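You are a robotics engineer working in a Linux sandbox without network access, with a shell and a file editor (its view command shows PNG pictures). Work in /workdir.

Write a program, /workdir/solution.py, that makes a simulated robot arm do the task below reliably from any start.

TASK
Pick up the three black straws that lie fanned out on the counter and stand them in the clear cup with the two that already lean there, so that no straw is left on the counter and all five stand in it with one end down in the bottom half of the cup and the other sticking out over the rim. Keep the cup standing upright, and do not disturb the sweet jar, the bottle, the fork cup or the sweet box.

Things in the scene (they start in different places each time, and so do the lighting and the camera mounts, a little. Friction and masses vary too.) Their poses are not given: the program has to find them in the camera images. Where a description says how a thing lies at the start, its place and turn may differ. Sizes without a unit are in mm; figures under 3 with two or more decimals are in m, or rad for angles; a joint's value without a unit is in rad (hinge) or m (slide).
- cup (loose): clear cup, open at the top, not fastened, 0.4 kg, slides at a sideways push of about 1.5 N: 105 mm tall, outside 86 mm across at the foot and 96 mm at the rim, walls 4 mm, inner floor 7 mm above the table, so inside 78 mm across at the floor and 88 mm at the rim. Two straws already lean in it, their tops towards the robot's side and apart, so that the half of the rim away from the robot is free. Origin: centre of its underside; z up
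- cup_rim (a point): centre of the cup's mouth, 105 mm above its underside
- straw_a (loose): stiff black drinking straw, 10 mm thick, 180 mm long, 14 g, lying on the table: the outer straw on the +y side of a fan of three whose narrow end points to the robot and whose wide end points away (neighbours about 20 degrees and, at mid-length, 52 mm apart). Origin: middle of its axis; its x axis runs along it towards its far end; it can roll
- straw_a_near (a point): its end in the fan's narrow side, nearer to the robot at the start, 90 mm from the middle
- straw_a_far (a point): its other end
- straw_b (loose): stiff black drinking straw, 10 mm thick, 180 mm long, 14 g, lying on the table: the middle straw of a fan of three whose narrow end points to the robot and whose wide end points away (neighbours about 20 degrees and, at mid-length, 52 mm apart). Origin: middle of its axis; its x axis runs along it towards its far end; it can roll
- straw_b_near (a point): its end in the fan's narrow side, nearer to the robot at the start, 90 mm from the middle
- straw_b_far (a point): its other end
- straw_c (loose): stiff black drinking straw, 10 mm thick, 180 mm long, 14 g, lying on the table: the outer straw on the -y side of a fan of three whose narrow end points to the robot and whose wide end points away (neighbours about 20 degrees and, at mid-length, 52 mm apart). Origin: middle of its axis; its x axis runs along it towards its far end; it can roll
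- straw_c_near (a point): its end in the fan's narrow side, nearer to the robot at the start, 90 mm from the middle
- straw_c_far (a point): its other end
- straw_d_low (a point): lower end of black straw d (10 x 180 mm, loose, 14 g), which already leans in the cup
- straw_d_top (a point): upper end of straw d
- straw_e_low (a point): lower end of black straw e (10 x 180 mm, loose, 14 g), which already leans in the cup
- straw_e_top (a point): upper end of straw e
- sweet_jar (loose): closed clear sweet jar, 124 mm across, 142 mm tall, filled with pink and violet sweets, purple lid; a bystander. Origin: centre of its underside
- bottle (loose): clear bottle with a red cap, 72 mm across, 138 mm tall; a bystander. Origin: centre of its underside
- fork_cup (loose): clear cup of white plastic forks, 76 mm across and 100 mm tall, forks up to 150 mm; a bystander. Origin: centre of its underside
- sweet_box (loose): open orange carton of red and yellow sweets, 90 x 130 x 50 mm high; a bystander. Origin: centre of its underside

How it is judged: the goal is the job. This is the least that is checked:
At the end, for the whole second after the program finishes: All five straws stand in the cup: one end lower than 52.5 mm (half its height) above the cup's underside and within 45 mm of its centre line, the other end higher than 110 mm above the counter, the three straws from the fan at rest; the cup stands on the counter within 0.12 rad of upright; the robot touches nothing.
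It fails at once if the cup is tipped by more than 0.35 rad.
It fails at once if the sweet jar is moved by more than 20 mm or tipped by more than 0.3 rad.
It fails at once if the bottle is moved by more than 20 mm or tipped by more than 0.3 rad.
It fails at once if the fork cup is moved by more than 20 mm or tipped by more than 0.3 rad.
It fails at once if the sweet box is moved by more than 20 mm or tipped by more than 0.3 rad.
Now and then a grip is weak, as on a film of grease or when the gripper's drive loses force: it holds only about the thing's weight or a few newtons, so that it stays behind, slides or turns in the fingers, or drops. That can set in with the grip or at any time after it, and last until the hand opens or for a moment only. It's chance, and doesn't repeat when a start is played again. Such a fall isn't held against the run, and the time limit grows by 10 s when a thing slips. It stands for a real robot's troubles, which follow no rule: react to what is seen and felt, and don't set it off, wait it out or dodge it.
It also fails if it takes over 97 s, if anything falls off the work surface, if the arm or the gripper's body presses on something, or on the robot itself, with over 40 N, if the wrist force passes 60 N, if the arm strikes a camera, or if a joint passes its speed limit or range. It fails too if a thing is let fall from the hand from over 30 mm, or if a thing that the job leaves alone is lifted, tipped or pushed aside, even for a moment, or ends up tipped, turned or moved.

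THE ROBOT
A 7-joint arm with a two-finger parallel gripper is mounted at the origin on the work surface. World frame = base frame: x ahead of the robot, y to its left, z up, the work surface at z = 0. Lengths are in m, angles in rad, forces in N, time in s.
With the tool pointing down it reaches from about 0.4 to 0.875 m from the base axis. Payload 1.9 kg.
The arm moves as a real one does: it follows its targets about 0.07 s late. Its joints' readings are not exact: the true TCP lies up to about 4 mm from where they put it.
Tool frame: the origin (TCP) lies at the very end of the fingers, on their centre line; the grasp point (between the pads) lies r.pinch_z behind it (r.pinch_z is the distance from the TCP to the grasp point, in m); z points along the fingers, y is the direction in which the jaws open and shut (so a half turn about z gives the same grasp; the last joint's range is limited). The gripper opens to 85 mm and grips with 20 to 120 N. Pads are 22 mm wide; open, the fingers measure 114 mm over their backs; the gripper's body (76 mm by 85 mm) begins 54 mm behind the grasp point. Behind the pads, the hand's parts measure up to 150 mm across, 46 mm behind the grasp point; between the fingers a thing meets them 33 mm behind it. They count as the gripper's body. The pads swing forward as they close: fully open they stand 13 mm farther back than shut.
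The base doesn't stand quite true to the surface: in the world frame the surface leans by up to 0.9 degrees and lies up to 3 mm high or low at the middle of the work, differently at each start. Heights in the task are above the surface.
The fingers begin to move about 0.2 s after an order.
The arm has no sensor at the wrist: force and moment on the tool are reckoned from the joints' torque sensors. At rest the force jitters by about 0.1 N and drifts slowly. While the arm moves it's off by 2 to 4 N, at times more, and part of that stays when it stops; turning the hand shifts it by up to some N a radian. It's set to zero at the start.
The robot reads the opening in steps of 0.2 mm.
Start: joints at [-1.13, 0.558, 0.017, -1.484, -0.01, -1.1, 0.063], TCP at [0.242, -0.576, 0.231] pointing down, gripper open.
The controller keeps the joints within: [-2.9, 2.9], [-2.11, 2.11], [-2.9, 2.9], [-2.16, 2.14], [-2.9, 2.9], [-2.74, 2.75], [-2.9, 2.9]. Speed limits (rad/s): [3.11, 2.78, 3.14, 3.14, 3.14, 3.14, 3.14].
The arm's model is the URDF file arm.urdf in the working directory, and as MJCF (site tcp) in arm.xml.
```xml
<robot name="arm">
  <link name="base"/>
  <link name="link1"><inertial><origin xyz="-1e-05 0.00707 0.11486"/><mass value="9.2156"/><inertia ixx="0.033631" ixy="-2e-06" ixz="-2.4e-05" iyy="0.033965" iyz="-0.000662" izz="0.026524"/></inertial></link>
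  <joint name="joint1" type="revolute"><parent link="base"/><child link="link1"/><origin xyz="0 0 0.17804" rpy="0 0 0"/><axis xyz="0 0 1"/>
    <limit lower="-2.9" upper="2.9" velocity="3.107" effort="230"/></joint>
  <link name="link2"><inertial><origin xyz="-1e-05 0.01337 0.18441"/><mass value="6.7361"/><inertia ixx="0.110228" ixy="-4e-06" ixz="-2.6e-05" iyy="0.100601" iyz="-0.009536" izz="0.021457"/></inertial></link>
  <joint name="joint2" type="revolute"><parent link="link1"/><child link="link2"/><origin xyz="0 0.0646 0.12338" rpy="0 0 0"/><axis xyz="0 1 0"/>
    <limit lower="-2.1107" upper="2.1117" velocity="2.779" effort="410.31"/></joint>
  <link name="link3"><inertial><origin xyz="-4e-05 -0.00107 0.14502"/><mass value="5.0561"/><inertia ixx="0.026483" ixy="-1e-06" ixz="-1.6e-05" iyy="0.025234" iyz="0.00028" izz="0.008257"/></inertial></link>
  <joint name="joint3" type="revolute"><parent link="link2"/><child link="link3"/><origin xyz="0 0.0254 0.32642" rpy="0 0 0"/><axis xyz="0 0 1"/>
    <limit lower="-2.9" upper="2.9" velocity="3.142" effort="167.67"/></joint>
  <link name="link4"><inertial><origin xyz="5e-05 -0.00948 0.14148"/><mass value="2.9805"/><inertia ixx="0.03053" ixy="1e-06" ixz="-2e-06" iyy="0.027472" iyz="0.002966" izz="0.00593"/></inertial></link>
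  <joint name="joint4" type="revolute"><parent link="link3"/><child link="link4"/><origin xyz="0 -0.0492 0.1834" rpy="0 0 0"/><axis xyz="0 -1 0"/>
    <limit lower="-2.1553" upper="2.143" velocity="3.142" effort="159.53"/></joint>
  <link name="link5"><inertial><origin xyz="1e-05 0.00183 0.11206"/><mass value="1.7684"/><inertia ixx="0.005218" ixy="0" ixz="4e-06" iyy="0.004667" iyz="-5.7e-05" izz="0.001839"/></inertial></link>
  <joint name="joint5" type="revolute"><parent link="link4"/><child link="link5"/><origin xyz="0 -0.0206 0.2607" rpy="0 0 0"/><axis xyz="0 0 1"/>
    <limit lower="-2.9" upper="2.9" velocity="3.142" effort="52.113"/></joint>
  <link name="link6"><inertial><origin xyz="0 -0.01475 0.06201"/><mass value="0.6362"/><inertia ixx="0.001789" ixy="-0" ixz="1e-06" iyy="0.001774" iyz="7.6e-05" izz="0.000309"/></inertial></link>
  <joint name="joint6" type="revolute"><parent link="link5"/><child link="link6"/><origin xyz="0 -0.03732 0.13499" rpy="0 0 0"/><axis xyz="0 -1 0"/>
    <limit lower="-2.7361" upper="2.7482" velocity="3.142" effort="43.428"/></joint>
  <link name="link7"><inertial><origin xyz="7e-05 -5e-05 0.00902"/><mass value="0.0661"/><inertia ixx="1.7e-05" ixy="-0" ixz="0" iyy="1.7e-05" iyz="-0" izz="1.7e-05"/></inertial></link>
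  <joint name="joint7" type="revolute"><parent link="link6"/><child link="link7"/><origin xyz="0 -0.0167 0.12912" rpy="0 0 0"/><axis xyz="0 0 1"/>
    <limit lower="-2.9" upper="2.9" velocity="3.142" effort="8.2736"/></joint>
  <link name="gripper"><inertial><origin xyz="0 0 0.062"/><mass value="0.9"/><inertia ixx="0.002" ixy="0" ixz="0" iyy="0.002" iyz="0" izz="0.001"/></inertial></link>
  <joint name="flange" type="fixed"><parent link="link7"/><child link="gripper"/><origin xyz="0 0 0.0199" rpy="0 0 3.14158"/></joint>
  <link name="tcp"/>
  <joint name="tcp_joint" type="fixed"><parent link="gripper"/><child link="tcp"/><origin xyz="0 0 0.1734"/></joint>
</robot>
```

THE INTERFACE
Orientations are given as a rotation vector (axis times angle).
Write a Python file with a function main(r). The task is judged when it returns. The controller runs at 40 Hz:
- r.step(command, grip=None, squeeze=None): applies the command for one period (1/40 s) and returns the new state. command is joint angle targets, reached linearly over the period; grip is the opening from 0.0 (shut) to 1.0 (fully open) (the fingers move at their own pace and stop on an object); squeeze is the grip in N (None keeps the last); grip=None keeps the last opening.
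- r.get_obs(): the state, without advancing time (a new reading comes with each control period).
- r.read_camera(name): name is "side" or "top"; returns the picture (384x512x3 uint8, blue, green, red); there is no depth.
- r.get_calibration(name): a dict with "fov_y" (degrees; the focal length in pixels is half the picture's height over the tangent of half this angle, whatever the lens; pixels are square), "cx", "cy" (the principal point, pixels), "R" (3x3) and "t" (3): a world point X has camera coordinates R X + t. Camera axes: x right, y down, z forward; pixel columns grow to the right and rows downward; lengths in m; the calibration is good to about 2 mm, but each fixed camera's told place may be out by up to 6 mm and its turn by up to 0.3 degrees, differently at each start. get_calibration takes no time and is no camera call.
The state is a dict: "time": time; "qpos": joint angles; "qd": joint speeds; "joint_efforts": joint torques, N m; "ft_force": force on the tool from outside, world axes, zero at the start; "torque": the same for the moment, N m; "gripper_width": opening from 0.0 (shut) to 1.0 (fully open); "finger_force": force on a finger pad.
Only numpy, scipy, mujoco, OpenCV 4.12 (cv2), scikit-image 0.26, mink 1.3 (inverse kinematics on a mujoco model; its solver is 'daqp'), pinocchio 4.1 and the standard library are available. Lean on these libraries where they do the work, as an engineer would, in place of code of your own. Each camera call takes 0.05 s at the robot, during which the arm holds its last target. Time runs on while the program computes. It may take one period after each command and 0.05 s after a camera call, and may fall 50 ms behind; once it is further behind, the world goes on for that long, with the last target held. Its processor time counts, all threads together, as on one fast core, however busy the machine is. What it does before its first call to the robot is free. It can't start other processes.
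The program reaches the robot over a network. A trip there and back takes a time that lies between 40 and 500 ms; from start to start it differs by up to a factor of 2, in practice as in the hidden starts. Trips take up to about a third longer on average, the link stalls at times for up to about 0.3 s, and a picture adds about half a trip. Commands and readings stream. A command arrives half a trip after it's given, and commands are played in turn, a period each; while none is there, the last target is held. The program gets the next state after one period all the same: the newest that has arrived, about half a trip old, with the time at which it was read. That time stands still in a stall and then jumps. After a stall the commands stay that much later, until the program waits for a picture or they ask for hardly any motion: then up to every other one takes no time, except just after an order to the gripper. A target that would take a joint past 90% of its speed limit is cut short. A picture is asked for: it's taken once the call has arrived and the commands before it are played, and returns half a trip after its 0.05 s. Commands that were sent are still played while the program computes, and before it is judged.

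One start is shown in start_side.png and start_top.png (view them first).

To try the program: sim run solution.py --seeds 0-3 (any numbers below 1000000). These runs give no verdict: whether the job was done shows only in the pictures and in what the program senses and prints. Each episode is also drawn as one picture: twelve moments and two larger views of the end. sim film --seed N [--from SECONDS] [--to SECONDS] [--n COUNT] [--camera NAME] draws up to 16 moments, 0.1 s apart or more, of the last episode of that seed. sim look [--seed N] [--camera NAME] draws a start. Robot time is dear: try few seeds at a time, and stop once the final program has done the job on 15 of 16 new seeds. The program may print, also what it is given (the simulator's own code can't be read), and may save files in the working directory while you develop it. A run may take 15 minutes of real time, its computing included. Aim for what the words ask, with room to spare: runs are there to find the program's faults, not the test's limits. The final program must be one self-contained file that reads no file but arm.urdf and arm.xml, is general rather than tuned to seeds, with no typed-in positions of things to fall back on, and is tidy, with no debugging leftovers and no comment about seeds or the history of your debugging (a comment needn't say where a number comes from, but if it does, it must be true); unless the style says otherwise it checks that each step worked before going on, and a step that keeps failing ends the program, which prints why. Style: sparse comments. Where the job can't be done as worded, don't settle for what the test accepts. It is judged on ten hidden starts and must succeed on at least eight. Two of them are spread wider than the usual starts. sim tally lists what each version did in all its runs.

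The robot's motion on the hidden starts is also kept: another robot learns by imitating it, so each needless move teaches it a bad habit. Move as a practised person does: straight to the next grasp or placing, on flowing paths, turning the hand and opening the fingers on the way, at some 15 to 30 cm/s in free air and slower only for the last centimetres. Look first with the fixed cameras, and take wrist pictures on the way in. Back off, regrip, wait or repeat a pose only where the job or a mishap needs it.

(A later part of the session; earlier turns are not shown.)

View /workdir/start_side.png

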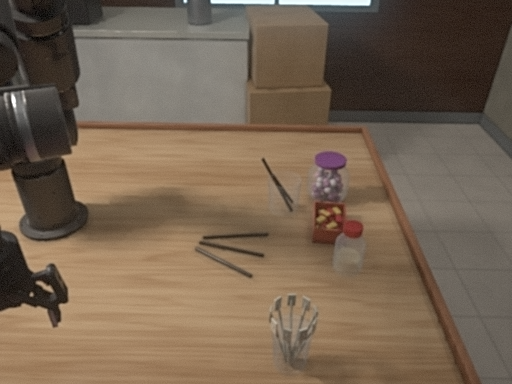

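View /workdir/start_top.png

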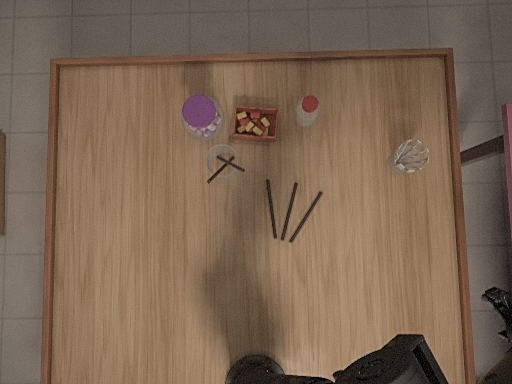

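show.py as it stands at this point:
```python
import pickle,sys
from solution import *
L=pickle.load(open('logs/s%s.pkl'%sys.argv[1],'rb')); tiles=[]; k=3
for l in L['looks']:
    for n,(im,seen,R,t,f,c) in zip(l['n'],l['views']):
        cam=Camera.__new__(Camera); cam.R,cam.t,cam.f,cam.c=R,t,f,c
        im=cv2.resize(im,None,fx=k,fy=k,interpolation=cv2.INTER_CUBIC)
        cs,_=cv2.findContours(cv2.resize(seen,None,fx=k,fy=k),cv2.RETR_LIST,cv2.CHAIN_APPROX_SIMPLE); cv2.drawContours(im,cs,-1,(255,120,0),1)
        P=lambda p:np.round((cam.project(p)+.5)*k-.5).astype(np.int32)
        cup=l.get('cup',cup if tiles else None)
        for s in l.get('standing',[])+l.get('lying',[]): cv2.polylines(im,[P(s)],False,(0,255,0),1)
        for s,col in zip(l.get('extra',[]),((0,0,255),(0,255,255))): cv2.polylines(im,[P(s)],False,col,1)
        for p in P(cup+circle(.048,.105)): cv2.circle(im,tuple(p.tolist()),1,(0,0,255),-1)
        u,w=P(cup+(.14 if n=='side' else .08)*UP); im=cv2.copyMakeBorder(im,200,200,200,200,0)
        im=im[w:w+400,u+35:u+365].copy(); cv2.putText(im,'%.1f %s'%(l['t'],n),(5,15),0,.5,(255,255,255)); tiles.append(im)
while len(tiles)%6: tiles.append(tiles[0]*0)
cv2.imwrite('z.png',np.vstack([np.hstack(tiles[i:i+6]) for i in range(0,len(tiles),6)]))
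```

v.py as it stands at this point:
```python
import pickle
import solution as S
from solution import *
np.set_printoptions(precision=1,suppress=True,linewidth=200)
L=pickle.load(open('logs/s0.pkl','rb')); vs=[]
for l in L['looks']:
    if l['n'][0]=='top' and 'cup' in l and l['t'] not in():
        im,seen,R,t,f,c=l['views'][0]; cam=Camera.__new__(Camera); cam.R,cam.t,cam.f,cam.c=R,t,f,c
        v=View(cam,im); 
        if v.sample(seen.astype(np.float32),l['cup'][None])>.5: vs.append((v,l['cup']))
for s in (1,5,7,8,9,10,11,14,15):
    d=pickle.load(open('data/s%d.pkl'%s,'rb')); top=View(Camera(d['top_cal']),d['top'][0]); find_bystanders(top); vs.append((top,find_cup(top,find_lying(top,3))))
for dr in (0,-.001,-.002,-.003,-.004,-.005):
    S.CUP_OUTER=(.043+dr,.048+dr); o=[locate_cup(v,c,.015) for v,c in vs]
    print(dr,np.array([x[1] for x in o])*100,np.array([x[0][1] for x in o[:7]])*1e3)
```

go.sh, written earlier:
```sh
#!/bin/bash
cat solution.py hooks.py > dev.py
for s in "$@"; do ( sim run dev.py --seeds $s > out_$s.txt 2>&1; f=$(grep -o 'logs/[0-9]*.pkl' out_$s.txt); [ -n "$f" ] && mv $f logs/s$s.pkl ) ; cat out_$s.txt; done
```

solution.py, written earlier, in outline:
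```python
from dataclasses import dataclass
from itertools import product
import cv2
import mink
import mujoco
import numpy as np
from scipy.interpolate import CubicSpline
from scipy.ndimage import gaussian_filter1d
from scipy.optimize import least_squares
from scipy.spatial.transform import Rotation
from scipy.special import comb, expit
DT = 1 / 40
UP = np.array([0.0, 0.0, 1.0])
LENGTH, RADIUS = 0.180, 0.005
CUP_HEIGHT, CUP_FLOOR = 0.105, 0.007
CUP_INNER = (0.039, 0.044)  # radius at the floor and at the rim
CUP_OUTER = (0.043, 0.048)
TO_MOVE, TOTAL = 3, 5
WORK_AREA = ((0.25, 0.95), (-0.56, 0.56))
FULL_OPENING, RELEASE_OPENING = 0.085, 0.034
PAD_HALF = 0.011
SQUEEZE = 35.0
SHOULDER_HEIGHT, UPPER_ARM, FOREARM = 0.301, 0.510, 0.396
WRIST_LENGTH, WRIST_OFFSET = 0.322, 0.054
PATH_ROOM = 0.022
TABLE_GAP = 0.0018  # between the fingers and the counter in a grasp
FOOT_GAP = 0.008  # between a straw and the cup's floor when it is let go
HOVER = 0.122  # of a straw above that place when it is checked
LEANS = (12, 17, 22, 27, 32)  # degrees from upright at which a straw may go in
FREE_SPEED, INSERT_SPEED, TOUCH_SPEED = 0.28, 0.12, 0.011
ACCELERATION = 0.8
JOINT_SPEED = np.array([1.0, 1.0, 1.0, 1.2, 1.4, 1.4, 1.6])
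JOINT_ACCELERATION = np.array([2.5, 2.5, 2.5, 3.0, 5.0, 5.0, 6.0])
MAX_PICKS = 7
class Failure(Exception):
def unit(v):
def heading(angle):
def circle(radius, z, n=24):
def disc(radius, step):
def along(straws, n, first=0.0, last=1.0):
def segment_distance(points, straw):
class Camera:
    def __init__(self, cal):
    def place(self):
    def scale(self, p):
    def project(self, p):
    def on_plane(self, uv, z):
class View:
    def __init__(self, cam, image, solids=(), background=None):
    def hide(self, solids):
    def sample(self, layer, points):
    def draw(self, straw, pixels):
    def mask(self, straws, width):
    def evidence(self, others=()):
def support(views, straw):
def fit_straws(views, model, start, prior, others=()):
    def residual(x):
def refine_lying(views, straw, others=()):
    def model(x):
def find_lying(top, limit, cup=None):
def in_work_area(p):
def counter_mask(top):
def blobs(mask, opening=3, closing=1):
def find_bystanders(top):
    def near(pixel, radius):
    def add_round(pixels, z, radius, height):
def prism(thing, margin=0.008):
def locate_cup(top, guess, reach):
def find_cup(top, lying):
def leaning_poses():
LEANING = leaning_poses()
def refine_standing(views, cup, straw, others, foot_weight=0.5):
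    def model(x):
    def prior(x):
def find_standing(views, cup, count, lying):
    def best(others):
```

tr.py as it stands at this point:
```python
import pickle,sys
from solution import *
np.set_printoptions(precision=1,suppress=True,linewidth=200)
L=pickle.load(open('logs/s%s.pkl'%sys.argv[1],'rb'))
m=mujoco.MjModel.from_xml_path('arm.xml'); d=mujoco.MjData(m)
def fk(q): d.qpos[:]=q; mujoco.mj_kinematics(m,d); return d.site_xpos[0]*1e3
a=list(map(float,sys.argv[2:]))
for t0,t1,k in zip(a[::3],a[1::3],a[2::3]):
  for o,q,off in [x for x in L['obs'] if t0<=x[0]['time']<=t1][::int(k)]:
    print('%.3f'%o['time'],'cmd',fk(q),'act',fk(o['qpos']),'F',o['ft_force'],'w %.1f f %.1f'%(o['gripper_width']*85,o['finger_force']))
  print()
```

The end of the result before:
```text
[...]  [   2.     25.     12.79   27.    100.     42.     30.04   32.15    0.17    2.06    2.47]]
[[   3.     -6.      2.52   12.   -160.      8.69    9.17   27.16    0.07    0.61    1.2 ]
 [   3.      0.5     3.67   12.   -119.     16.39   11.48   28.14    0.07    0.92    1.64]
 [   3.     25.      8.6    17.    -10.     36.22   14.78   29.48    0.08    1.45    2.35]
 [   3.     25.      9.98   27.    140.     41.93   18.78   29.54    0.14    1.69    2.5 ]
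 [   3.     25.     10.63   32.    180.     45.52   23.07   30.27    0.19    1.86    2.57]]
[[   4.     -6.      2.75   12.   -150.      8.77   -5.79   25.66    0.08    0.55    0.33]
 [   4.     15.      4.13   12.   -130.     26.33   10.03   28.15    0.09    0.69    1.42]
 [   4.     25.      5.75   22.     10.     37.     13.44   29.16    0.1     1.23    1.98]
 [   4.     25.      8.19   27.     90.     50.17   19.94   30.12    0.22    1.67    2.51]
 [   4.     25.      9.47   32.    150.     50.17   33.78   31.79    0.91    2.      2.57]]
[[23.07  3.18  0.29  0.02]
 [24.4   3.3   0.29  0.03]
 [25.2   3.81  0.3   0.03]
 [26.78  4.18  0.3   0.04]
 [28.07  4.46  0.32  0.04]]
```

```bash
cd /workdir; ./go.sh 7 112 10; python3 show.py 112
```

```text
seed 7: ran (35.06 s, 1.31 s of it while the program computed)
  peaks (forces smoothed over 0.04 s; joint_speed as a share of its limit): {'wrist_N': 31.71, 'joint_speed': 0.5}
  printed:
    0.3 cup [486.6  93.9   2. ] fan [541.2 -52.2   5. ] off [-2.3  0.   0. ]
    5.1 cup [486.6  93.9   2. ] sup 0.97/1.0 0.98/1.0
    5.1 plan tilt 10 gap 9.8 lean 17 az -20 elev 23 room 21 [-3. 24.]
    5.3 centre True [-2.3  0.1  2.3]
    5.3 picked True w 8.3 z 2.3
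    8.3 held ('err', array([-0. ,  0.3,  0. ]), 'tip', array([ 9.8,  0. , 22. ]))
    the straw has shifted in the fingers
    8.3 plan tilt 19 gap 10.5 lean 12 az 0 elev 25 room 17 [ 0. 21.]
    9.3 held ('err', array([1. , 0.5, 0.2]), 'tip', array([ 2.2,  0. , -0.6]))
    10.9 inserted True
    15.5 cup [486.6  93.9   2. ] sup 0.97/1.0 0.98/1.0 0.97/1.0
    15.5 plan tilt 20 gap 9.8 lean 12 az 0 elev 26 room 16 [-3. 24.]
    15.7 picked True w 8.2 z 1.0
    18.4 held ('err', array([-0.6,  0.5,  0.2]), 'tip', array([ 2.1,  0. , -0.5]))
    20.0 inserted True
    24.4 cup [486.6  93.9   2. ] sup 0.98/1.6 0.97/1.4 0.95/2.0 0.98/1.4
    24.4 plan tilt 25 gap 8.2 lean 12 az 120 elev 37 room 13 [-21. -15.]
    24.6 picked True w 8.2 z 2.0
    27.3 held ('err', array([-1.2,  0.2, -0. ]), 'tip', array([0.3, 0. , 0.7]))
    28.9 inserted True
    30.6 cup [486.6  93.9   2. ] sup 0.99/2.0 0.90/2.0 0.97/2.0 0.88/2.0 0.99/2.0
    33.6 cup [486.6  93.9   2. ] sup 0.99/2.0 0.99/2.0 0.97/2.0 0.98/2.0 0.99/2.0
    33.6 SURVEY 0 []
    all five straws stand in the cup
    logs/352324.pkl
seed 7 drawn, picture: /workdir/pics/film_12_7.png
1 run
seed 112: ran (31.37 s, 1.02 s of it while the program computed)
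  peaks (forces smoothed over 0.04 s; joint_speed as a share of its limit): {'wrist_N': 32.8, 'joint_speed': 0.5}
  printed:
    0.2 cup [ 477.4 -115.9   -6. ] fan [560.5 169.    5. ] off [2.5 0.  0. ]
    5.9 cup [ 477.4 -115.9   -6. ] sup 0.92/2.0 0.98/2.0
    5.9 plan tilt -0 gap 11.7 lean 22 az -30 elev 11 room 14 [-6. 21.]
    6.1 centre True [ 0.2 -6.5 -1.8]
    6.1 picked True w 8.2 z -1.8
    8.4 held ('err', array([-4.5,  1. ,  0.5]), 'tip', array([ 2.9,  0. , -0.6]))
    10.3 inserted True
    14.3 cup [ 477.4 -115.9   -6. ] sup 0.93/2.0 0.99/2.0 0.98/2.0
    14.3 plan tilt -0 gap 6.9 lean 22 az -40 elev 11 room 9 [ 0. 27.]
    14.5 picked True w 8.3 z -2.2
    16.9 held ('err', array([2.2, 0.5, 0.1]), 'tip', array([ 0.8,  0. , -0.1]))
    18.8 inserted True
    23.0 cup [ 477.4 -115.9   -6. ] sup 0.99/2.0 0.92/2.0 0.97/2.0 0.97/2.0
    23.0 plan tilt -0 gap 5.3 lean 17 az -40 elev 9 room 6 [ 9. 27.]
    23.2 picked True w 8.3 z -2.8
    26.1 held ('err', array([-0.4,  0.5,  0.1]), 'tip', array([ 0.5,  0. , -0.2]))
    28.0 inserted True
    29.8 cup [ 477.4 -115.9   -6. ] sup 0.99/2.0 0.92/2.0 0.98/2.0 0.99/2.0 0.97/2.0
    29.8 SURVEY 0 []
    all five straws stand in the cup
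    logs/380819.pkl
seed 112 drawn, picture: /workdir/pics/film_13_112.png
1 run
seed 10: ran (39.61 s, 1.37 s of it while the program computed)
  peaks (forces smoothed over 0.04 s; joint_speed as a share of its limit): {'wrist_N': 33.0, 'joint_speed': 0.5}
  printed:
    0.3 cup [ 596.3 -284.2   -6. ] fan [522.4 150.9   5. ] off [-3.6  0.   0. ]
    5.3 cup [ 596.3 -284.2   -6. ] sup 0.93/1.5 1.00/1.3
    5.3 plan tilt 25 gap 10.7 lean 22 az -40 elev 46 room 26 [ 0. 21.]
    5.6 centre True [-4.6 -3.7  2.1]
    5.6 picked True w 8.2 z 2.1
    the straw isn't in the fingers
    9.6 cup [ 596.3 -284.2   -6. ] sup 0.96/1.5 1.00/1.3
    9.6 SURVEY 3 [[[436.0, 163.0, 5.0], [597.0, 243.0, 5.0]], [[437.0, 140.0, 5.0], [616.0, 159.0, 5.0]], [[626.0, 66.0, 5.0], [453.0, 118.0, 5.0]]]
    13.7 cup [ 596.3 -284.2   -6. ] sup 0.94/1.5 1.00/1.3
    13.7 plan tilt 25 gap 10.7 lean 22 az -40 elev 46 room 26 [ 0. 21.]
    13.8 picked True w 8.2 z 1.7
    16.5 held ('err', array([2. , 1. , 0.1]), 'tip', array([ 6.3,  0. , 12.4]))
    18.2 inserted True
    22.4 cup [ 596.3 -284.2   -6. ] sup 0.94/1.5 0.97/1.3 1.00/1.3
    22.4 plan tilt 25 gap 10.6 lean 12 az -50 elev 36 room 19 [15. 18.]
    22.6 picked True w 8.2 z 2.5
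    25.5 held ('err', array([-2.8,  1.3,  0.4]), 'tip', array([ 1.7,  0. , -1.6]))
    27.0 inserted True
    31.4 cup [ 596.3 -284.2   -6. ] sup 0.97/1.5 0.99/1.4 1.00/1.3 0.97/1.3
    31.4 plan tilt 25 gap 7.8 lean 17 az 90 elev 38 room 16 [-24.  -9.]
    31.5 picked True w 8.2 z 3.1
    34.6 held ('err', array([-1.6,  0.8, -0.1]), 'tip', array([ 0.5,  0. , -0.6]))
    36.2 inserted True
    38.0 cup [ 596.3 -284.2   -6. ] sup 1.00/1.5 1.00/1.5 1.00/1.4 1.00/1.3 0.99/1.3
    38.0 SURVEY 0 []
    all five straws stand in the cup
    logs/606875.pkl
seed 10 drawn, picture: /workdir/pics/film_14_10.png
1 run
```

View /workdir/pics/film_13_112.png

```bash
cd /workdir; python3 show.py 7; python3 tr.py 7 3.6 5.8 2 5.8 8.3 5; python3 tr.py 10 5.3 7 2 13.8 16.5 6
```

View /workdir/z.png

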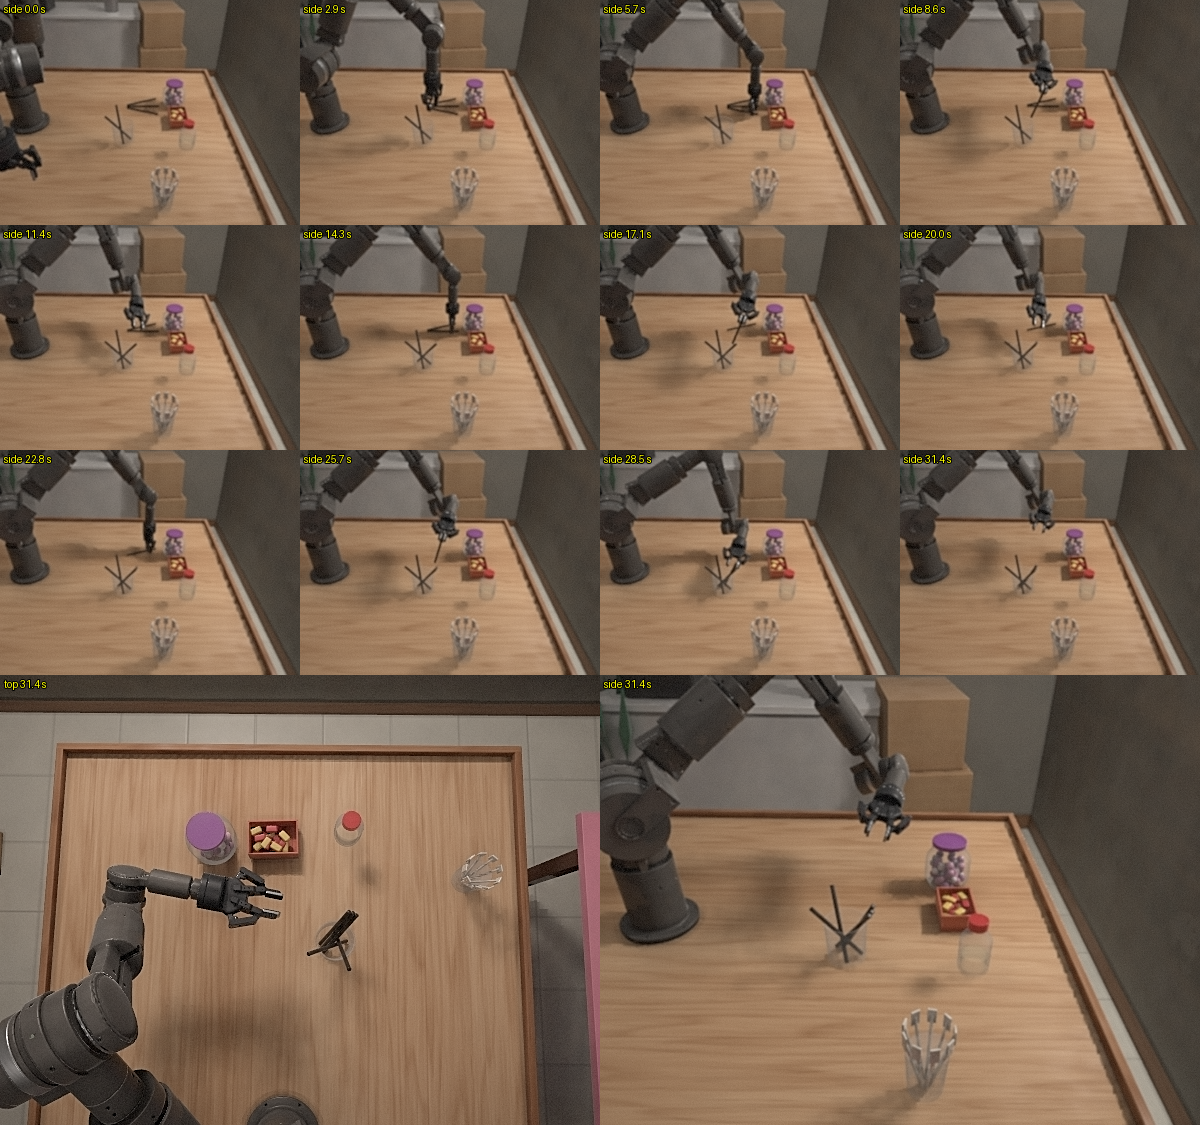

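```text
3.617 cmd [605.9 -37.1  10.6] act [605.  -36.1  15.7] F [-2.4  1.3  0.3] w 46.1 f 0.0
3.667 cmd [605.9 -37.1  10.2] act [605.5 -36.1  13.8] F [-3.5  1.1  0.1] w 46.1 f 0.0
3.725 cmd [605.9 -37.1  10.1] act [605.6 -36.   11.9] F [-3.3  0.1 -0.9] w 46.1 f 0.0
3.767 cmd [605.9 -37.1   9.5] act [605.5 -36.   10.9] F [-2.4  0.3 -0.9] w 46.1 f 0.0
3.817 cmd [605.9 -37.1   9. ] act [605.5 -36.   10.3] F [-2.5  0.2 -0.9] w 46.1 f 0.0
3.867 cmd [605.9 -37.1   8.4] act [605.7 -36.   10.1] F [-2.4  0.9 -0.6] w 46.1 f 0.0
3.917 cmd [605.9 -37.1   7.9] act [606.  -36.    9.8] F [-2.7  0.7  0. ] w 46.1 f 0.0
3.967 cmd [605.9 -37.1   7.3] act [606.1 -36.    9.4] F [-2.7  1.4  0.3] w 46.1 f 0.0
4.017 cmd [605.9 -37.1   6.8] act [606.1 -36.    8.8] F [-2.1  1.4 -0.3] w 46.1 f 0.0
4.075 cmd [605.9 -37.1   6.2] act [606.1 -36.    8. ] F [-2.6  1.8  0.4] w 46.1 f 0.0
4.117 cmd [605.9 -37.1   5.7] act [606.1 -36.    7.4] F [-2.3  1.2  0.5] w 46.1 f 0.0
4.167 cmd [605.9 -37.1   5.1] act [606.1 -36.    6.7] F [-3.   0.7  0.2] w 46.1 f 0.0
4.217 cmd [605.9 -37.1   4.6] act [606.1 -36.    6.1] F [-3.   0.1 -0.2] w 46.1 f 0.0
4.267 cmd [605.9 -37.1   4. ] act [606.1 -36.2   5.5] F [-2.7  0.   0.1] w 46.1 f 0.0
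4.317 cmd [605.9 -37.1   3.5] act [606.1 -36.6   5. ] F [-3.3  0.4  0.9] w 46.1 f 0.0
4.367 cmd [605.9 -37.1   2.9] act [606.1 -36.8   4.4] F [-2.2  0.9  0.6] w 46.1 f 0.0
4.425 cmd [605.9 -37.1   2.4] act [606.1 -37.    3.8] F [-2.2  0.9  0.2] w 46.1 f 0.0
4.467 cmd [605.9 -37.1   1.8] act [606.2 -37.1   3.4] F [-1.5  1.5  0.1] w 46.1 f 0.0
4.517 cmd [605.9 -37.1   1.3] act [606.2 -37.1   2.8] F [-1.9  1.3  0.8] w 46.1 f 0.0
4.567 cmd [605.9 -37.1   0.7] act [606.2 -37.1   2.3] F [-2.4  1.7  1.1] w 46.1 f 0.0
4.617 cmd [605.9 -37.1   0.2] act [606.3 -37.1   1.7] F [-2.1  2.   0.8] w 46.1 f 0.1
4.667 cmd [605.9 -37.1   1.8] act [606.3 -37.1   1.3] F [-2.2  2.6  8.6] w 46.1 f 4.1
4.717 cmd [605.8 -37.1   4.5] act [606.3 -37.1   1.1] F [-2.1  3.3 16.5] w 46.1 f 7.9
4.767 cmd [605.8 -37.1   6.1] act [606.3 -37.1   1.1] F [-2.5  3.2 18.4] w 46.1 f 8.8
5.192 cmd [605.8 -37.1   6.1] act [605.7 -36.7   3.8] F [-2.5  3.4 16.8] w 9.3 f 13.1
5.392 cmd [605.8 -37.1   6.2] act [605.7 -36.7   3.8] F [-3.8  4.7 19.2] w 8.3 f 35.5
5.442 cmd [605.8 -37.1   6.9] act [605.7 -36.7   3.8] F [-3.7  4.7 19.3] w 8.3 f 35.5
5.492 cmd [605.8 -37.1   8.8] act [605.7 -36.7   3.8] F [-3.8  4.8 19.2] w 8.3 f 35.5
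5.542 cmd [605.8 -37.   12.4] act [605.7 -36.7   3.9] F [-3.9  4.6 13.7] w 8.3 f 34.5
5.592 cmd [605.8 -36.9  17.9] act [605.6 -36.7   4.3] F [-2.9  1.8  0.1] w 8.2 f 34.2
5.642 cmd [605.7 -36.6  25.3] act [605.  -36.7   5.7] F [-1.5  1.4 -1.3] w 8.2 f 34.1
5.692 cmd [605.5 -36.   34.6] act [603.9 -36.9   9.2] F [-1.8  1.4 -1.1] w 8.2 f 34.1
5.742 cmd [605.3 -35.   45.6] act [603.  -36.9  15.2] F [-2.2  1.  -1.1] w 8.2 f 34.1
5.792 cmd [604.8 -33.4  58.2] act [603.1 -37.   24. ] F [-3.1  1.4 -1.5] w 8.2 f 34.1

5.817 cmd [604.5 -32.4  64.9] act [603.4 -37.1  29.2] F [-2.3  0.7 -0.9] w 8.2 f 34.1
5.942 cmd [602.6 -25.6  99.1] act [603.8 -36.8  61.2] F [-3.2  0.3 -1.4] w 9.4 f 6.6
6.067 cmd [599.9 -16.  132.6] act [602.5 -31.8  96.9] F [-2.9  2.1 -0.4] w 8.0 f 35.4
6.192 cmd [596.6  -4.3 164.6] act [600.1 -22.5 131.1] F [-2.9  0.9 -0.3] w 8.0 f 35.4
6.317 cmd [593.4   6.7 190.1] act [597.  -11.  163.4] F [-1.8  1.   0.8] w 8.0 f 35.4
6.442 cmd [589.9  18.3 213.9] act [597.5   2.3 190.2] F [-1.7  0.2  0.5] w 8.0 f 35.5
6.567 cmd [586.8  28.7 233. ] act [595.8  13.8 213.4] F [-1.6  0.7 -0.6] w 8.0 f 35.4
6.692 cmd [584.4  36.  245.5] act [591.6  25.4 236.8] F [-2.6  2.2 -0.8] w 8.0 f 35.5
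6.817 cmd [582.4  42.  255.1] act [588.5  31.2 251.9] F [-1.5  1.4  0.3] w 8.0 f 35.5
6.942 cmd [580.6  47.2 262.9] act [586.1  36.8 260.7] F [-2.4  0.2 -0.2] w 8.0 f 35.5
7.075 cmd [579.   51.9 269.6] act [583.9  43.3 268.2] F [-1.7  0.6 -0.8] w 8.0 f 35.5
7.192 cmd [577.3  56.5 275.8] act [582.2  47.5 274.3] F [-2.4  2.2 -0.7] w 8.0 f 35.5
7.317 cmd [575.5  61.  281.4] act [581.7  52.6 280.3] F [-1.8  2.6 -1.7] w 8.0 f 35.5
7.442 cmd [573.6  65.9 286.9] act [579.4  54.4 288.3] F [-1.5  2.  -1.8] w 8.0 f 35.5
7.567 cmd [571.3  71.2 292. ] act [577.2  58.3 295.9] F [-1.3  1.1 -0.7] w 8.0 f 35.5
7.692 cmd [568.4  77.1 296.2] act [574.4  64.2 300.8] F [-1.9  1.6 -0.6] w 8.0 f 35.5
7.817 cmd [564.4  83.7 297.3] act [570.9  68.8 305.1] F [-0.6  1.8 -1.7] w 8.0 f 35.5
7.942 cmd [560.2  88.1 291. ] act [562.9  73.1 303.8] F [-1.7  1.1 -0.3] w 8.0 f 35.5
8.067 cmd [558.8  88.8 286.6] act [558.9  80.  292.4] F [-0.7  2.1 -3.1] w 8.0 f 35.5

5.458 cmd [580.9  83.6   8.5] act [581.8  83.6   6.2] F [ 2.2 -1.  21.8] w 9.3 f 17.0
5.667 cmd [580.9  83.6   8.7] act [581.7  83.6   6.3] F [ 0.8 -0.3 22. ] w 8.2 f 43.0
5.717 cmd [580.9  83.5   9.4] act [581.6  83.5   6.3] F [ 1.  -1.1 21.2] w 8.0 f 42.3
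5.767 cmd [581.   83.3  11.3] act [581.6  83.5   6.3] F [-0.7 -1.1 19.3] w 9.0 f 25.4
5.817 cmd [581.5  82.8  14.9] act [581.6  83.5   6.3] F [ 0.1 -1.2 17.2] w 9.3 f 19.7
5.867 cmd [582.5  81.4  20.1] act [581.4  83.5   6.6] F [-0.4 -1.2  4. ] w 9.3 f 12.4
5.917 cmd [584.6  78.6  26.5] act [581.4  83.6   7.5] F [ 0.7 -0.9 -0.7] w 9.3 f 9.7
5.967 cmd [587.8  74.2  33.9] act [580.3  83.5  10.4] F [-1.1 -1.2 -1.1] w 9.3 f 9.3
6.017 cmd [592.   68.2  42.1] act [580.5  82.7  15.9] F [-1.1 -0.9 -1.2] w 9.3 f 9.2
6.067 cmd [597.1  60.6  50.9] act [582.9  80.9  23.6] F [-1.9 -0.6 -0.4] w 8.6 f 15.7
6.117 cmd [602.8  51.8  59.9] act [587.   77.8  32.6] F [-0.3 -0.5  0.4] w 7.9 f 14.8
6.167 cmd [608.6  42.4  68.5] act [592.   72.1  41.8] F [-1.4 -0.4  0.5] w 0.8 f 0.0
6.217 cmd [613.5  33.9  75.7] act [597.8  63.9  50.7] F [-1.  -0.4 -0.3] w 0.0 f 0.0
6.267 cmd [617.4  27.1  81.2] act [603.8  53.9  59.3] F [-0.8 -1.4  0.5] w 0.0 f 0.0
6.317 cmd [620.2  22.1  85.3] act [609.7  43.2  67.9] F [ 0.  -2.   0.7] w 0.0 f 0.0
6.367 cmd [622.   19.   87.8] act [614.9  33.4  75.8] F [-1.5 -1.3  0.5] w 0.0 f 0.0
6.417 cmd [622.8  17.6  88.9] act [618.9  25.5  82.4] F [ 0.1 -2.4  0.4] w 0.0 f 0.0
6.783 cmd [622.8  17.6  88.9] act [623.3  16.2  90.9] F [-0.5 -1.9  0.7] w 12.0 f 0.0
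6.833 cmd [622.8  17.6  89.3] act [623.3  16.1  90.9] F [-0.4 -1.7  0.4] w 19.5 f 0.0
6.883 cmd [622.7  17.7  90.6] act [623.3  16.1  90.9] F [-0.4 -1.6  0.4] w 26.9 f 0.0
6.933 cmd [622.5  17.9  93.3] act [623.3  16.   90.9] F [-0.3 -1.7  0.4] w 33.3 f 0.0
6.983 cmd [621.8  18.7  97.8] act [623.3  16.   90.9] F [-0.5 -1.6  0.1] w 34.0 f 0.0

13.842 cmd [594.2  70.7   8.2] act [594.3  70.8   5.9] F [ 5.5  0.  34.7] w 8.2 f 47.6
13.992 cmd [594.3  70.4  11. ] act [594.3  70.8   5.9] F [ 5.1  0.6 33.6] w 8.2 f 47.2
14.142 cmd [597.8  65.8  26.2] act [594.1  70.8   7. ] F [ 0.1 -1.6 -0.3] w 8.0 f 34.1
14.292 cmd [609.9  47.8  50.8] act [590.7  67.5  20.5] F [-2.9  0.1 -1.1] w 8.0 f 34.1
14.442 cmd [626.5  19.7  77.1] act [605.4  51.2  47.5] F [-0.6 -0.4  0.7] w 8.0 f 34.1
14.592 cmd [642.5 -10.4 101.3] act [625.2  22.6  74.6] F [-0.2 -1.5 -0.7] w 8.0 f 34.1
14.742 cmd [657.2 -42.4 124.3] act [641.  -10.7 102.2] F [-1.4 -0.8 -0.4] w 8.0 f 34.1
14.892 cmd [670.2 -75.5 146.6] act [660.8 -42.5 128. ] F [-0.2 -1.8  0.3] w 8.0 f 34.1
15.042 cmd [ 681.4 -109.5  168.5] act [674.9 -75.9 151.1] F [-1.1 -1.2  0. ] w 8.0 f 34.1
15.192 cmd [ 690.3 -144.4  190.2] act [ 685.9 -110.1  173.2] F [-0.5 -0.3 -0.5] w 9.4 f 6.5
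15.342 cmd [ 696.8 -180.   211.5] act [ 694.8 -145.2  195.2] F [ 0.  -1.9 -0.5] w 7.9 f 34.3
15.492 cmd [ 700.2 -216.2  232.3] act [ 701.2 -181.1  216.9] F [ 0.2 -0.8 -0.2] w 7.9 f 34.3
15.642 cmd [ 700.1 -253.   252.5] act [ 702.3 -222.4  239.2] F [ 0.1 -0.9  0.1] w 7.9 f 34.3
15.792 cmd [ 696.  -286.8  269.5] act [ 702.  -259.1  260.1] F [-0.2 -1.2 -1.2] w 7.9 f 34.3
15.942 cmd [ 689.  -312.4  280.1] act [ 696.7 -292.6  277.1] F [ 0.2 -2.7  0.6] w 7.9 f 34.3
16.092 cmd [ 678.6 -331.4  282.6] act [ 692.1 -313.9  286.6] F [ 0.5 -1.5 -1. ] w 7.9 f 34.3
16.242 cmd [ 672.7 -334.4  275.3] act [ 678.2 -336.9  288.8] F [ 0.  -2.4 -0.7] w 7.9 f 34.4
```

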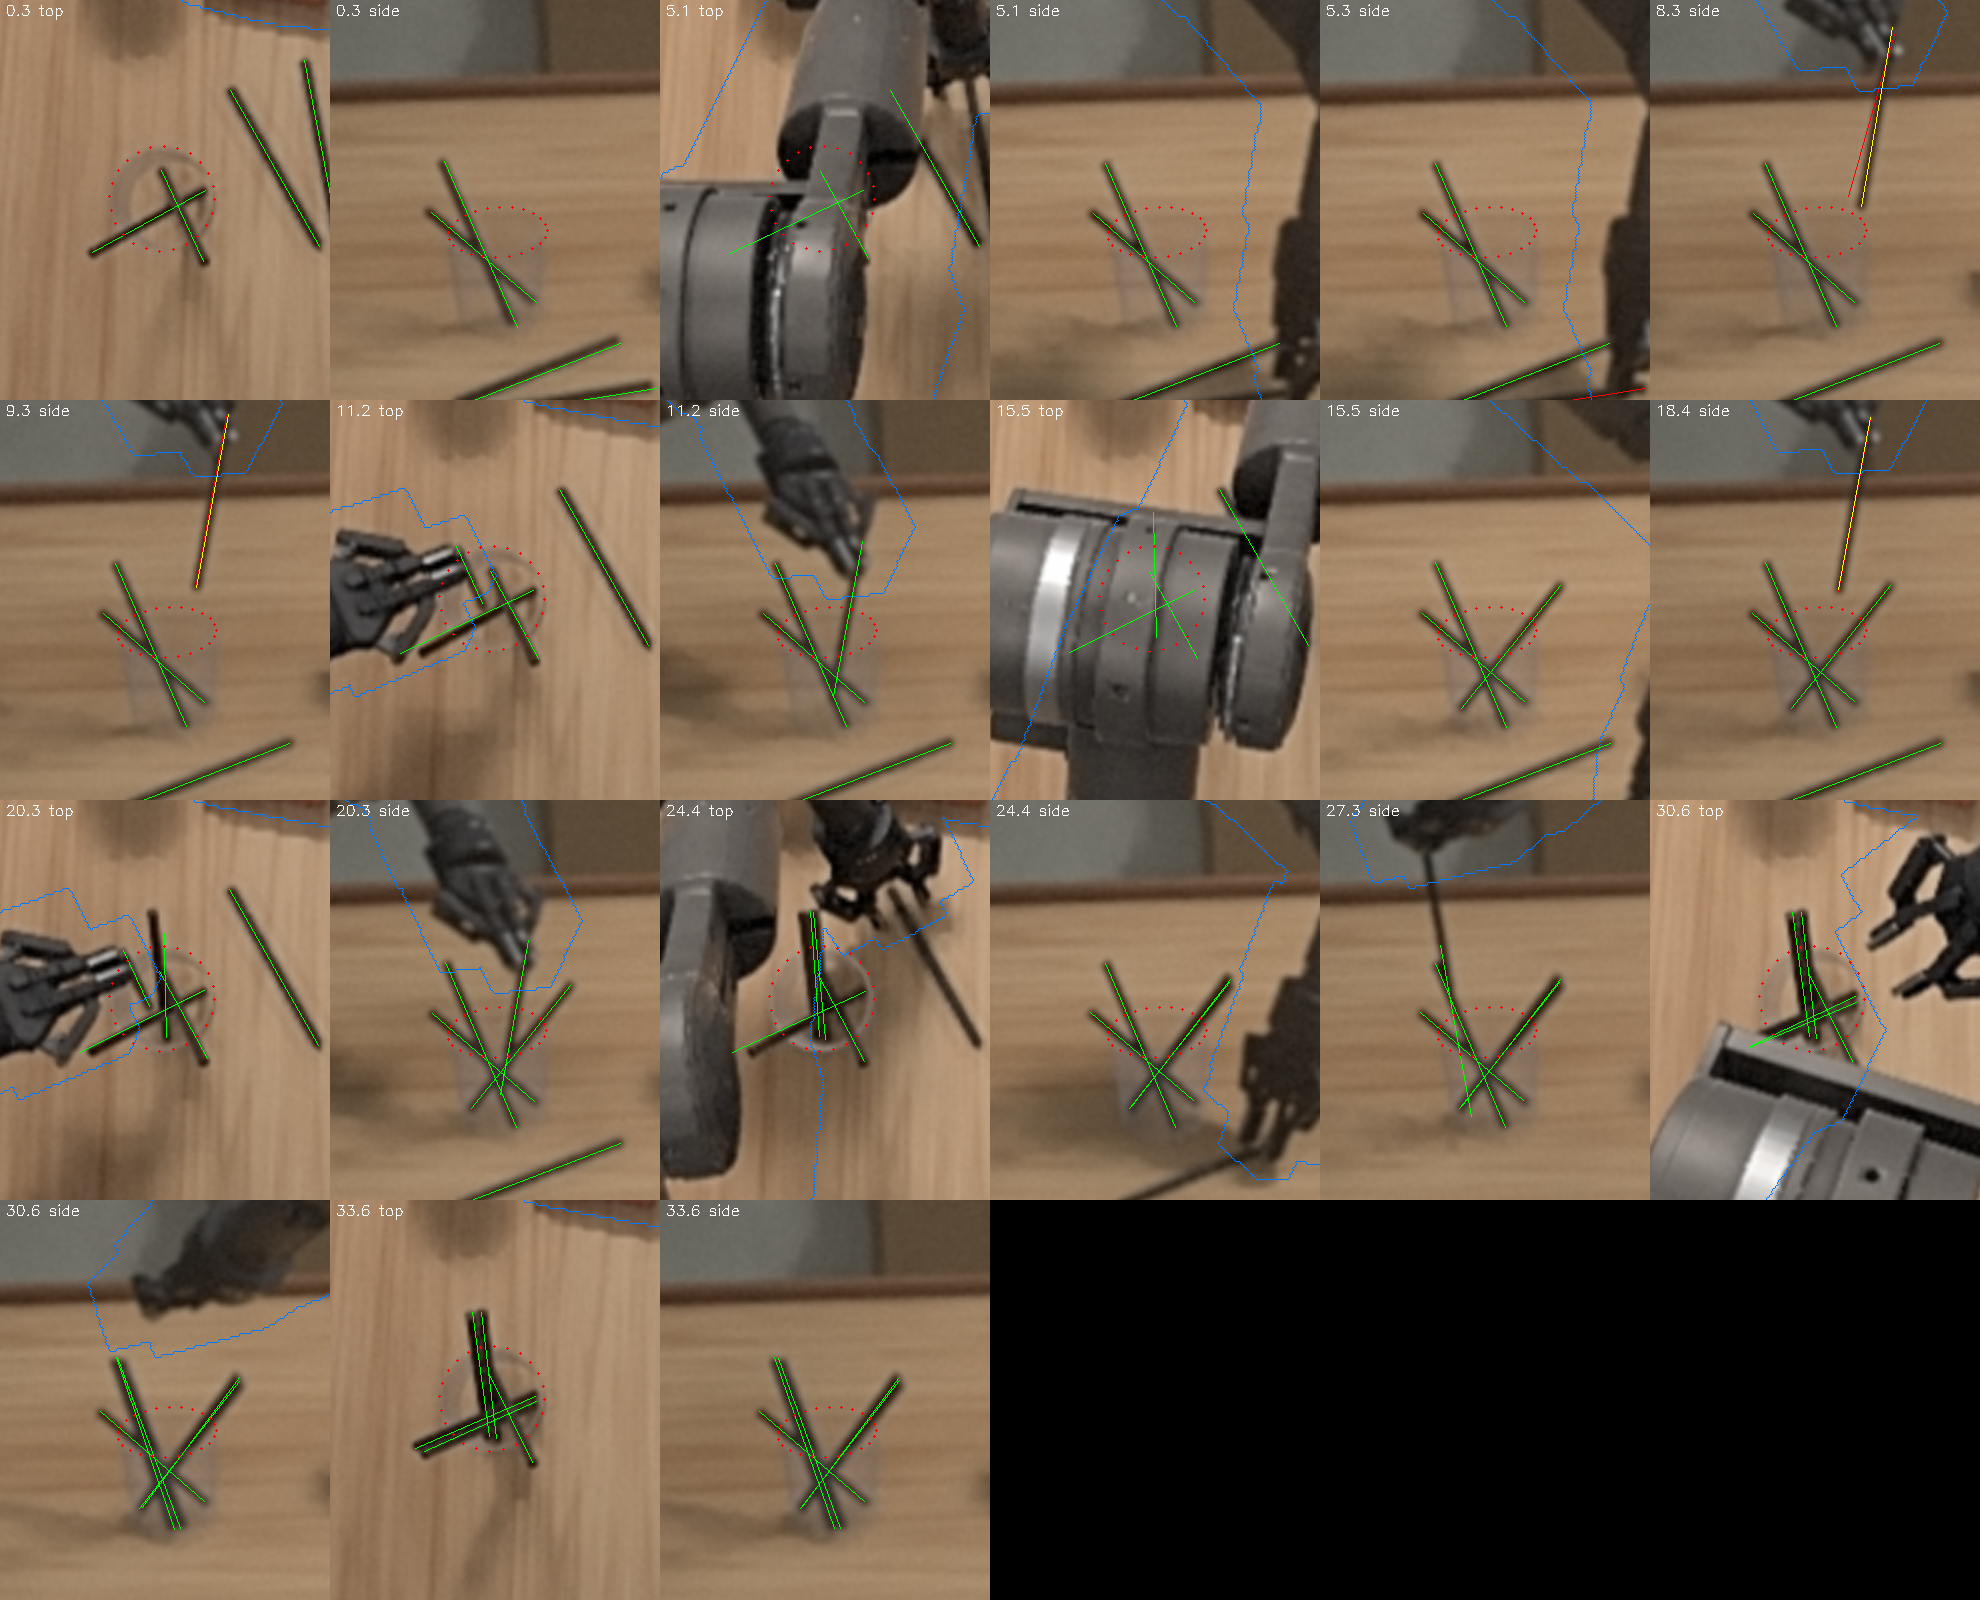

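```bash
cd /workdir; cat > v.py <<'E'
import pickle,sys,re
from solution import *
np.set_printoptions(precision=1,suppress=True,linewidth=200)
m=mujoco.MjModel.from_xml_path('arm.xml'); d=mujoco.MjData(m)
def fk(q): d.qpos[:]=q; mujoco.mj_kinematics(m,d); return Pose(d.site_xpos[0].copy(),d.site_xmat[0].reshape(3,3).copy())
for s in sys.argv[1:]:
    L=pickle.load(open('logs/s%s.pkl'%s,'rb')); txt=open('out_%s.txt'%s).read()
    for t1 in map(float,re.findall(r'([\d.]+) inserted',txt)):
        O=[x for x in L['obs'] if t1-1.45<x[0]['time']<t1+.05]
        a,b=fk(O[20][1]),fk(O[-1][1]); ax=unit(a.p-b.p); tip=b.R.T@(-.152*ax); f=b.apply(tip[None])[0]
        out=[]
        for o,q,_ in O[::5]:
            p=fk(o['qpos']).apply(tip[None])[0]-f; out.append((p@ax*1e3,np.linalg.norm(p-ax*(p@ax))*1e3,(o['ft_force']-O[0][0]['ft_force'])@ax))
        print(s,t1); print(np.array(out).T)
E
python3 v.py 7 112 10
```

```text
7 10.9
[[128.  126.9 118.4 101.4  84.6  70.3  55.9  41.2  26.7  14.3   8.3   3.1]
 [  2.4   2.1   1.2   1.3   2.2   1.4   1.1   1.    0.3   0.7   0.3   0.2]
 [  0.    0.6  -0.4   0.4   0.1  -0.5  -0.3  -1.   -0.2  -0.2  -0.7  -0.1]]
7 20.0
[[127.2 127.  127.2 115.9  96.8  80.1  64.9  49.9  34.8  20.2  10.9   5.8]
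 [  1.3   2.    2.6   4.1   1.1   0.7   0.4   0.2   0.1   0.2   0.5   0.1]
 [  0.   -0.1   0.6  -0.4   0.3  -0.4   0.6  -0.6   0.2   0.4  -1.1   0.6]]
7 28.9
[[125.7 125.8 121.9 107.6  91.   76.2  61.   45.8  30.7  16.9   9.3   3.8]
 [  2.    1.4   1.4   0.4   3.2   2.4   1.2   0.3   0.1   0.6   0.9   0.6]
 [  0.    0.3   1.5   0.8   0.7   0.3   1.    0.9   1.1  -0.6  -0.    0.8]]
112 10.3
[[111.5  95.2  81.4  66.2  50.7  35.3  20.3   8.5   2.9  -2.   -3.6  -3.6]
 [  1.7   1.8   3.1   1.9   0.8   0.4   0.1   0.3   0.    0.    0.3   0.3]
 [  0.   -1.1  -0.3  -1.1   0.   -0.1  -0.9  -0.1  -1.    5.   12.2  11.3]]
112 18.8
[[113.7  98.9  82.4  66.9  51.7  36.5  21.4   8.4   1.8  -2.6  -4.6  -4.7]
 [  0.5   3.7   3.    1.4   0.5   0.2   0.    0.3   0.2   0.1   0.5   0.5]
 [  0.   -0.7  -0.8  -0.1  -0.4  -0.3  -0.1  -1.4  -0.9  11.6  21.3  17.6]]
112 28.0
[[116.3 101.5  86.1  70.6  55.4  40.2  25.1  11.9   5.1  -0.1  -2.7  -2.8]
 [  1.4   2.2   4.2   2.6   1.1   0.5   0.6   0.3   0.1   0.2   0.6   0.6]
 [  0.   -1.3  -1.6  -1.3  -1.3  -1.5  -1.7  -2.5  -1.9  -1.2  18.4  17.8]]
10 18.2
[[134.9 129.8 114.8 106.6  98.7  82.8  68.   53.   38.   23.2  12.6   6.9]
 [ 13.1  10.6   0.7   3.8   4.4   2.9   3.3   3.3   3.3   3.7   3.7   3.7]
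 [  0.    0.6  -0.8  -2.1   0.1  -0.9  -0.4   0.   -0.8  -0.7  -1.3  -1.1]]
10 27.0
[[128.4 127.9 124.  110.   94.2  79.6  64.7  49.7  34.5  19.7   9.9   5.5]
 [  5.5   5.6   3.7   1.    0.7   0.8   1.2   1.6   1.7   1.8   1.    1.6]
 [  0.   -0.1   1.4   0.6   0.5   1.6  -0.7   0.4   1.   -0.4   0.2   0.7]]
10 36.2
[[126.6 127.1 125.3 109.9  92.6  77.1  61.9  46.4  31.   17.1   9.4   4.7]
 [  5.6   4.9   2.5   1.    3.8   2.8   1.3   1.1   2.    1.3   1.2   0.4]
 [  0.    0.5   1.4  -0.4   0.1   0.3   0.1  -0.3  -0.5  -0.4  -0.4   0.7]]
```

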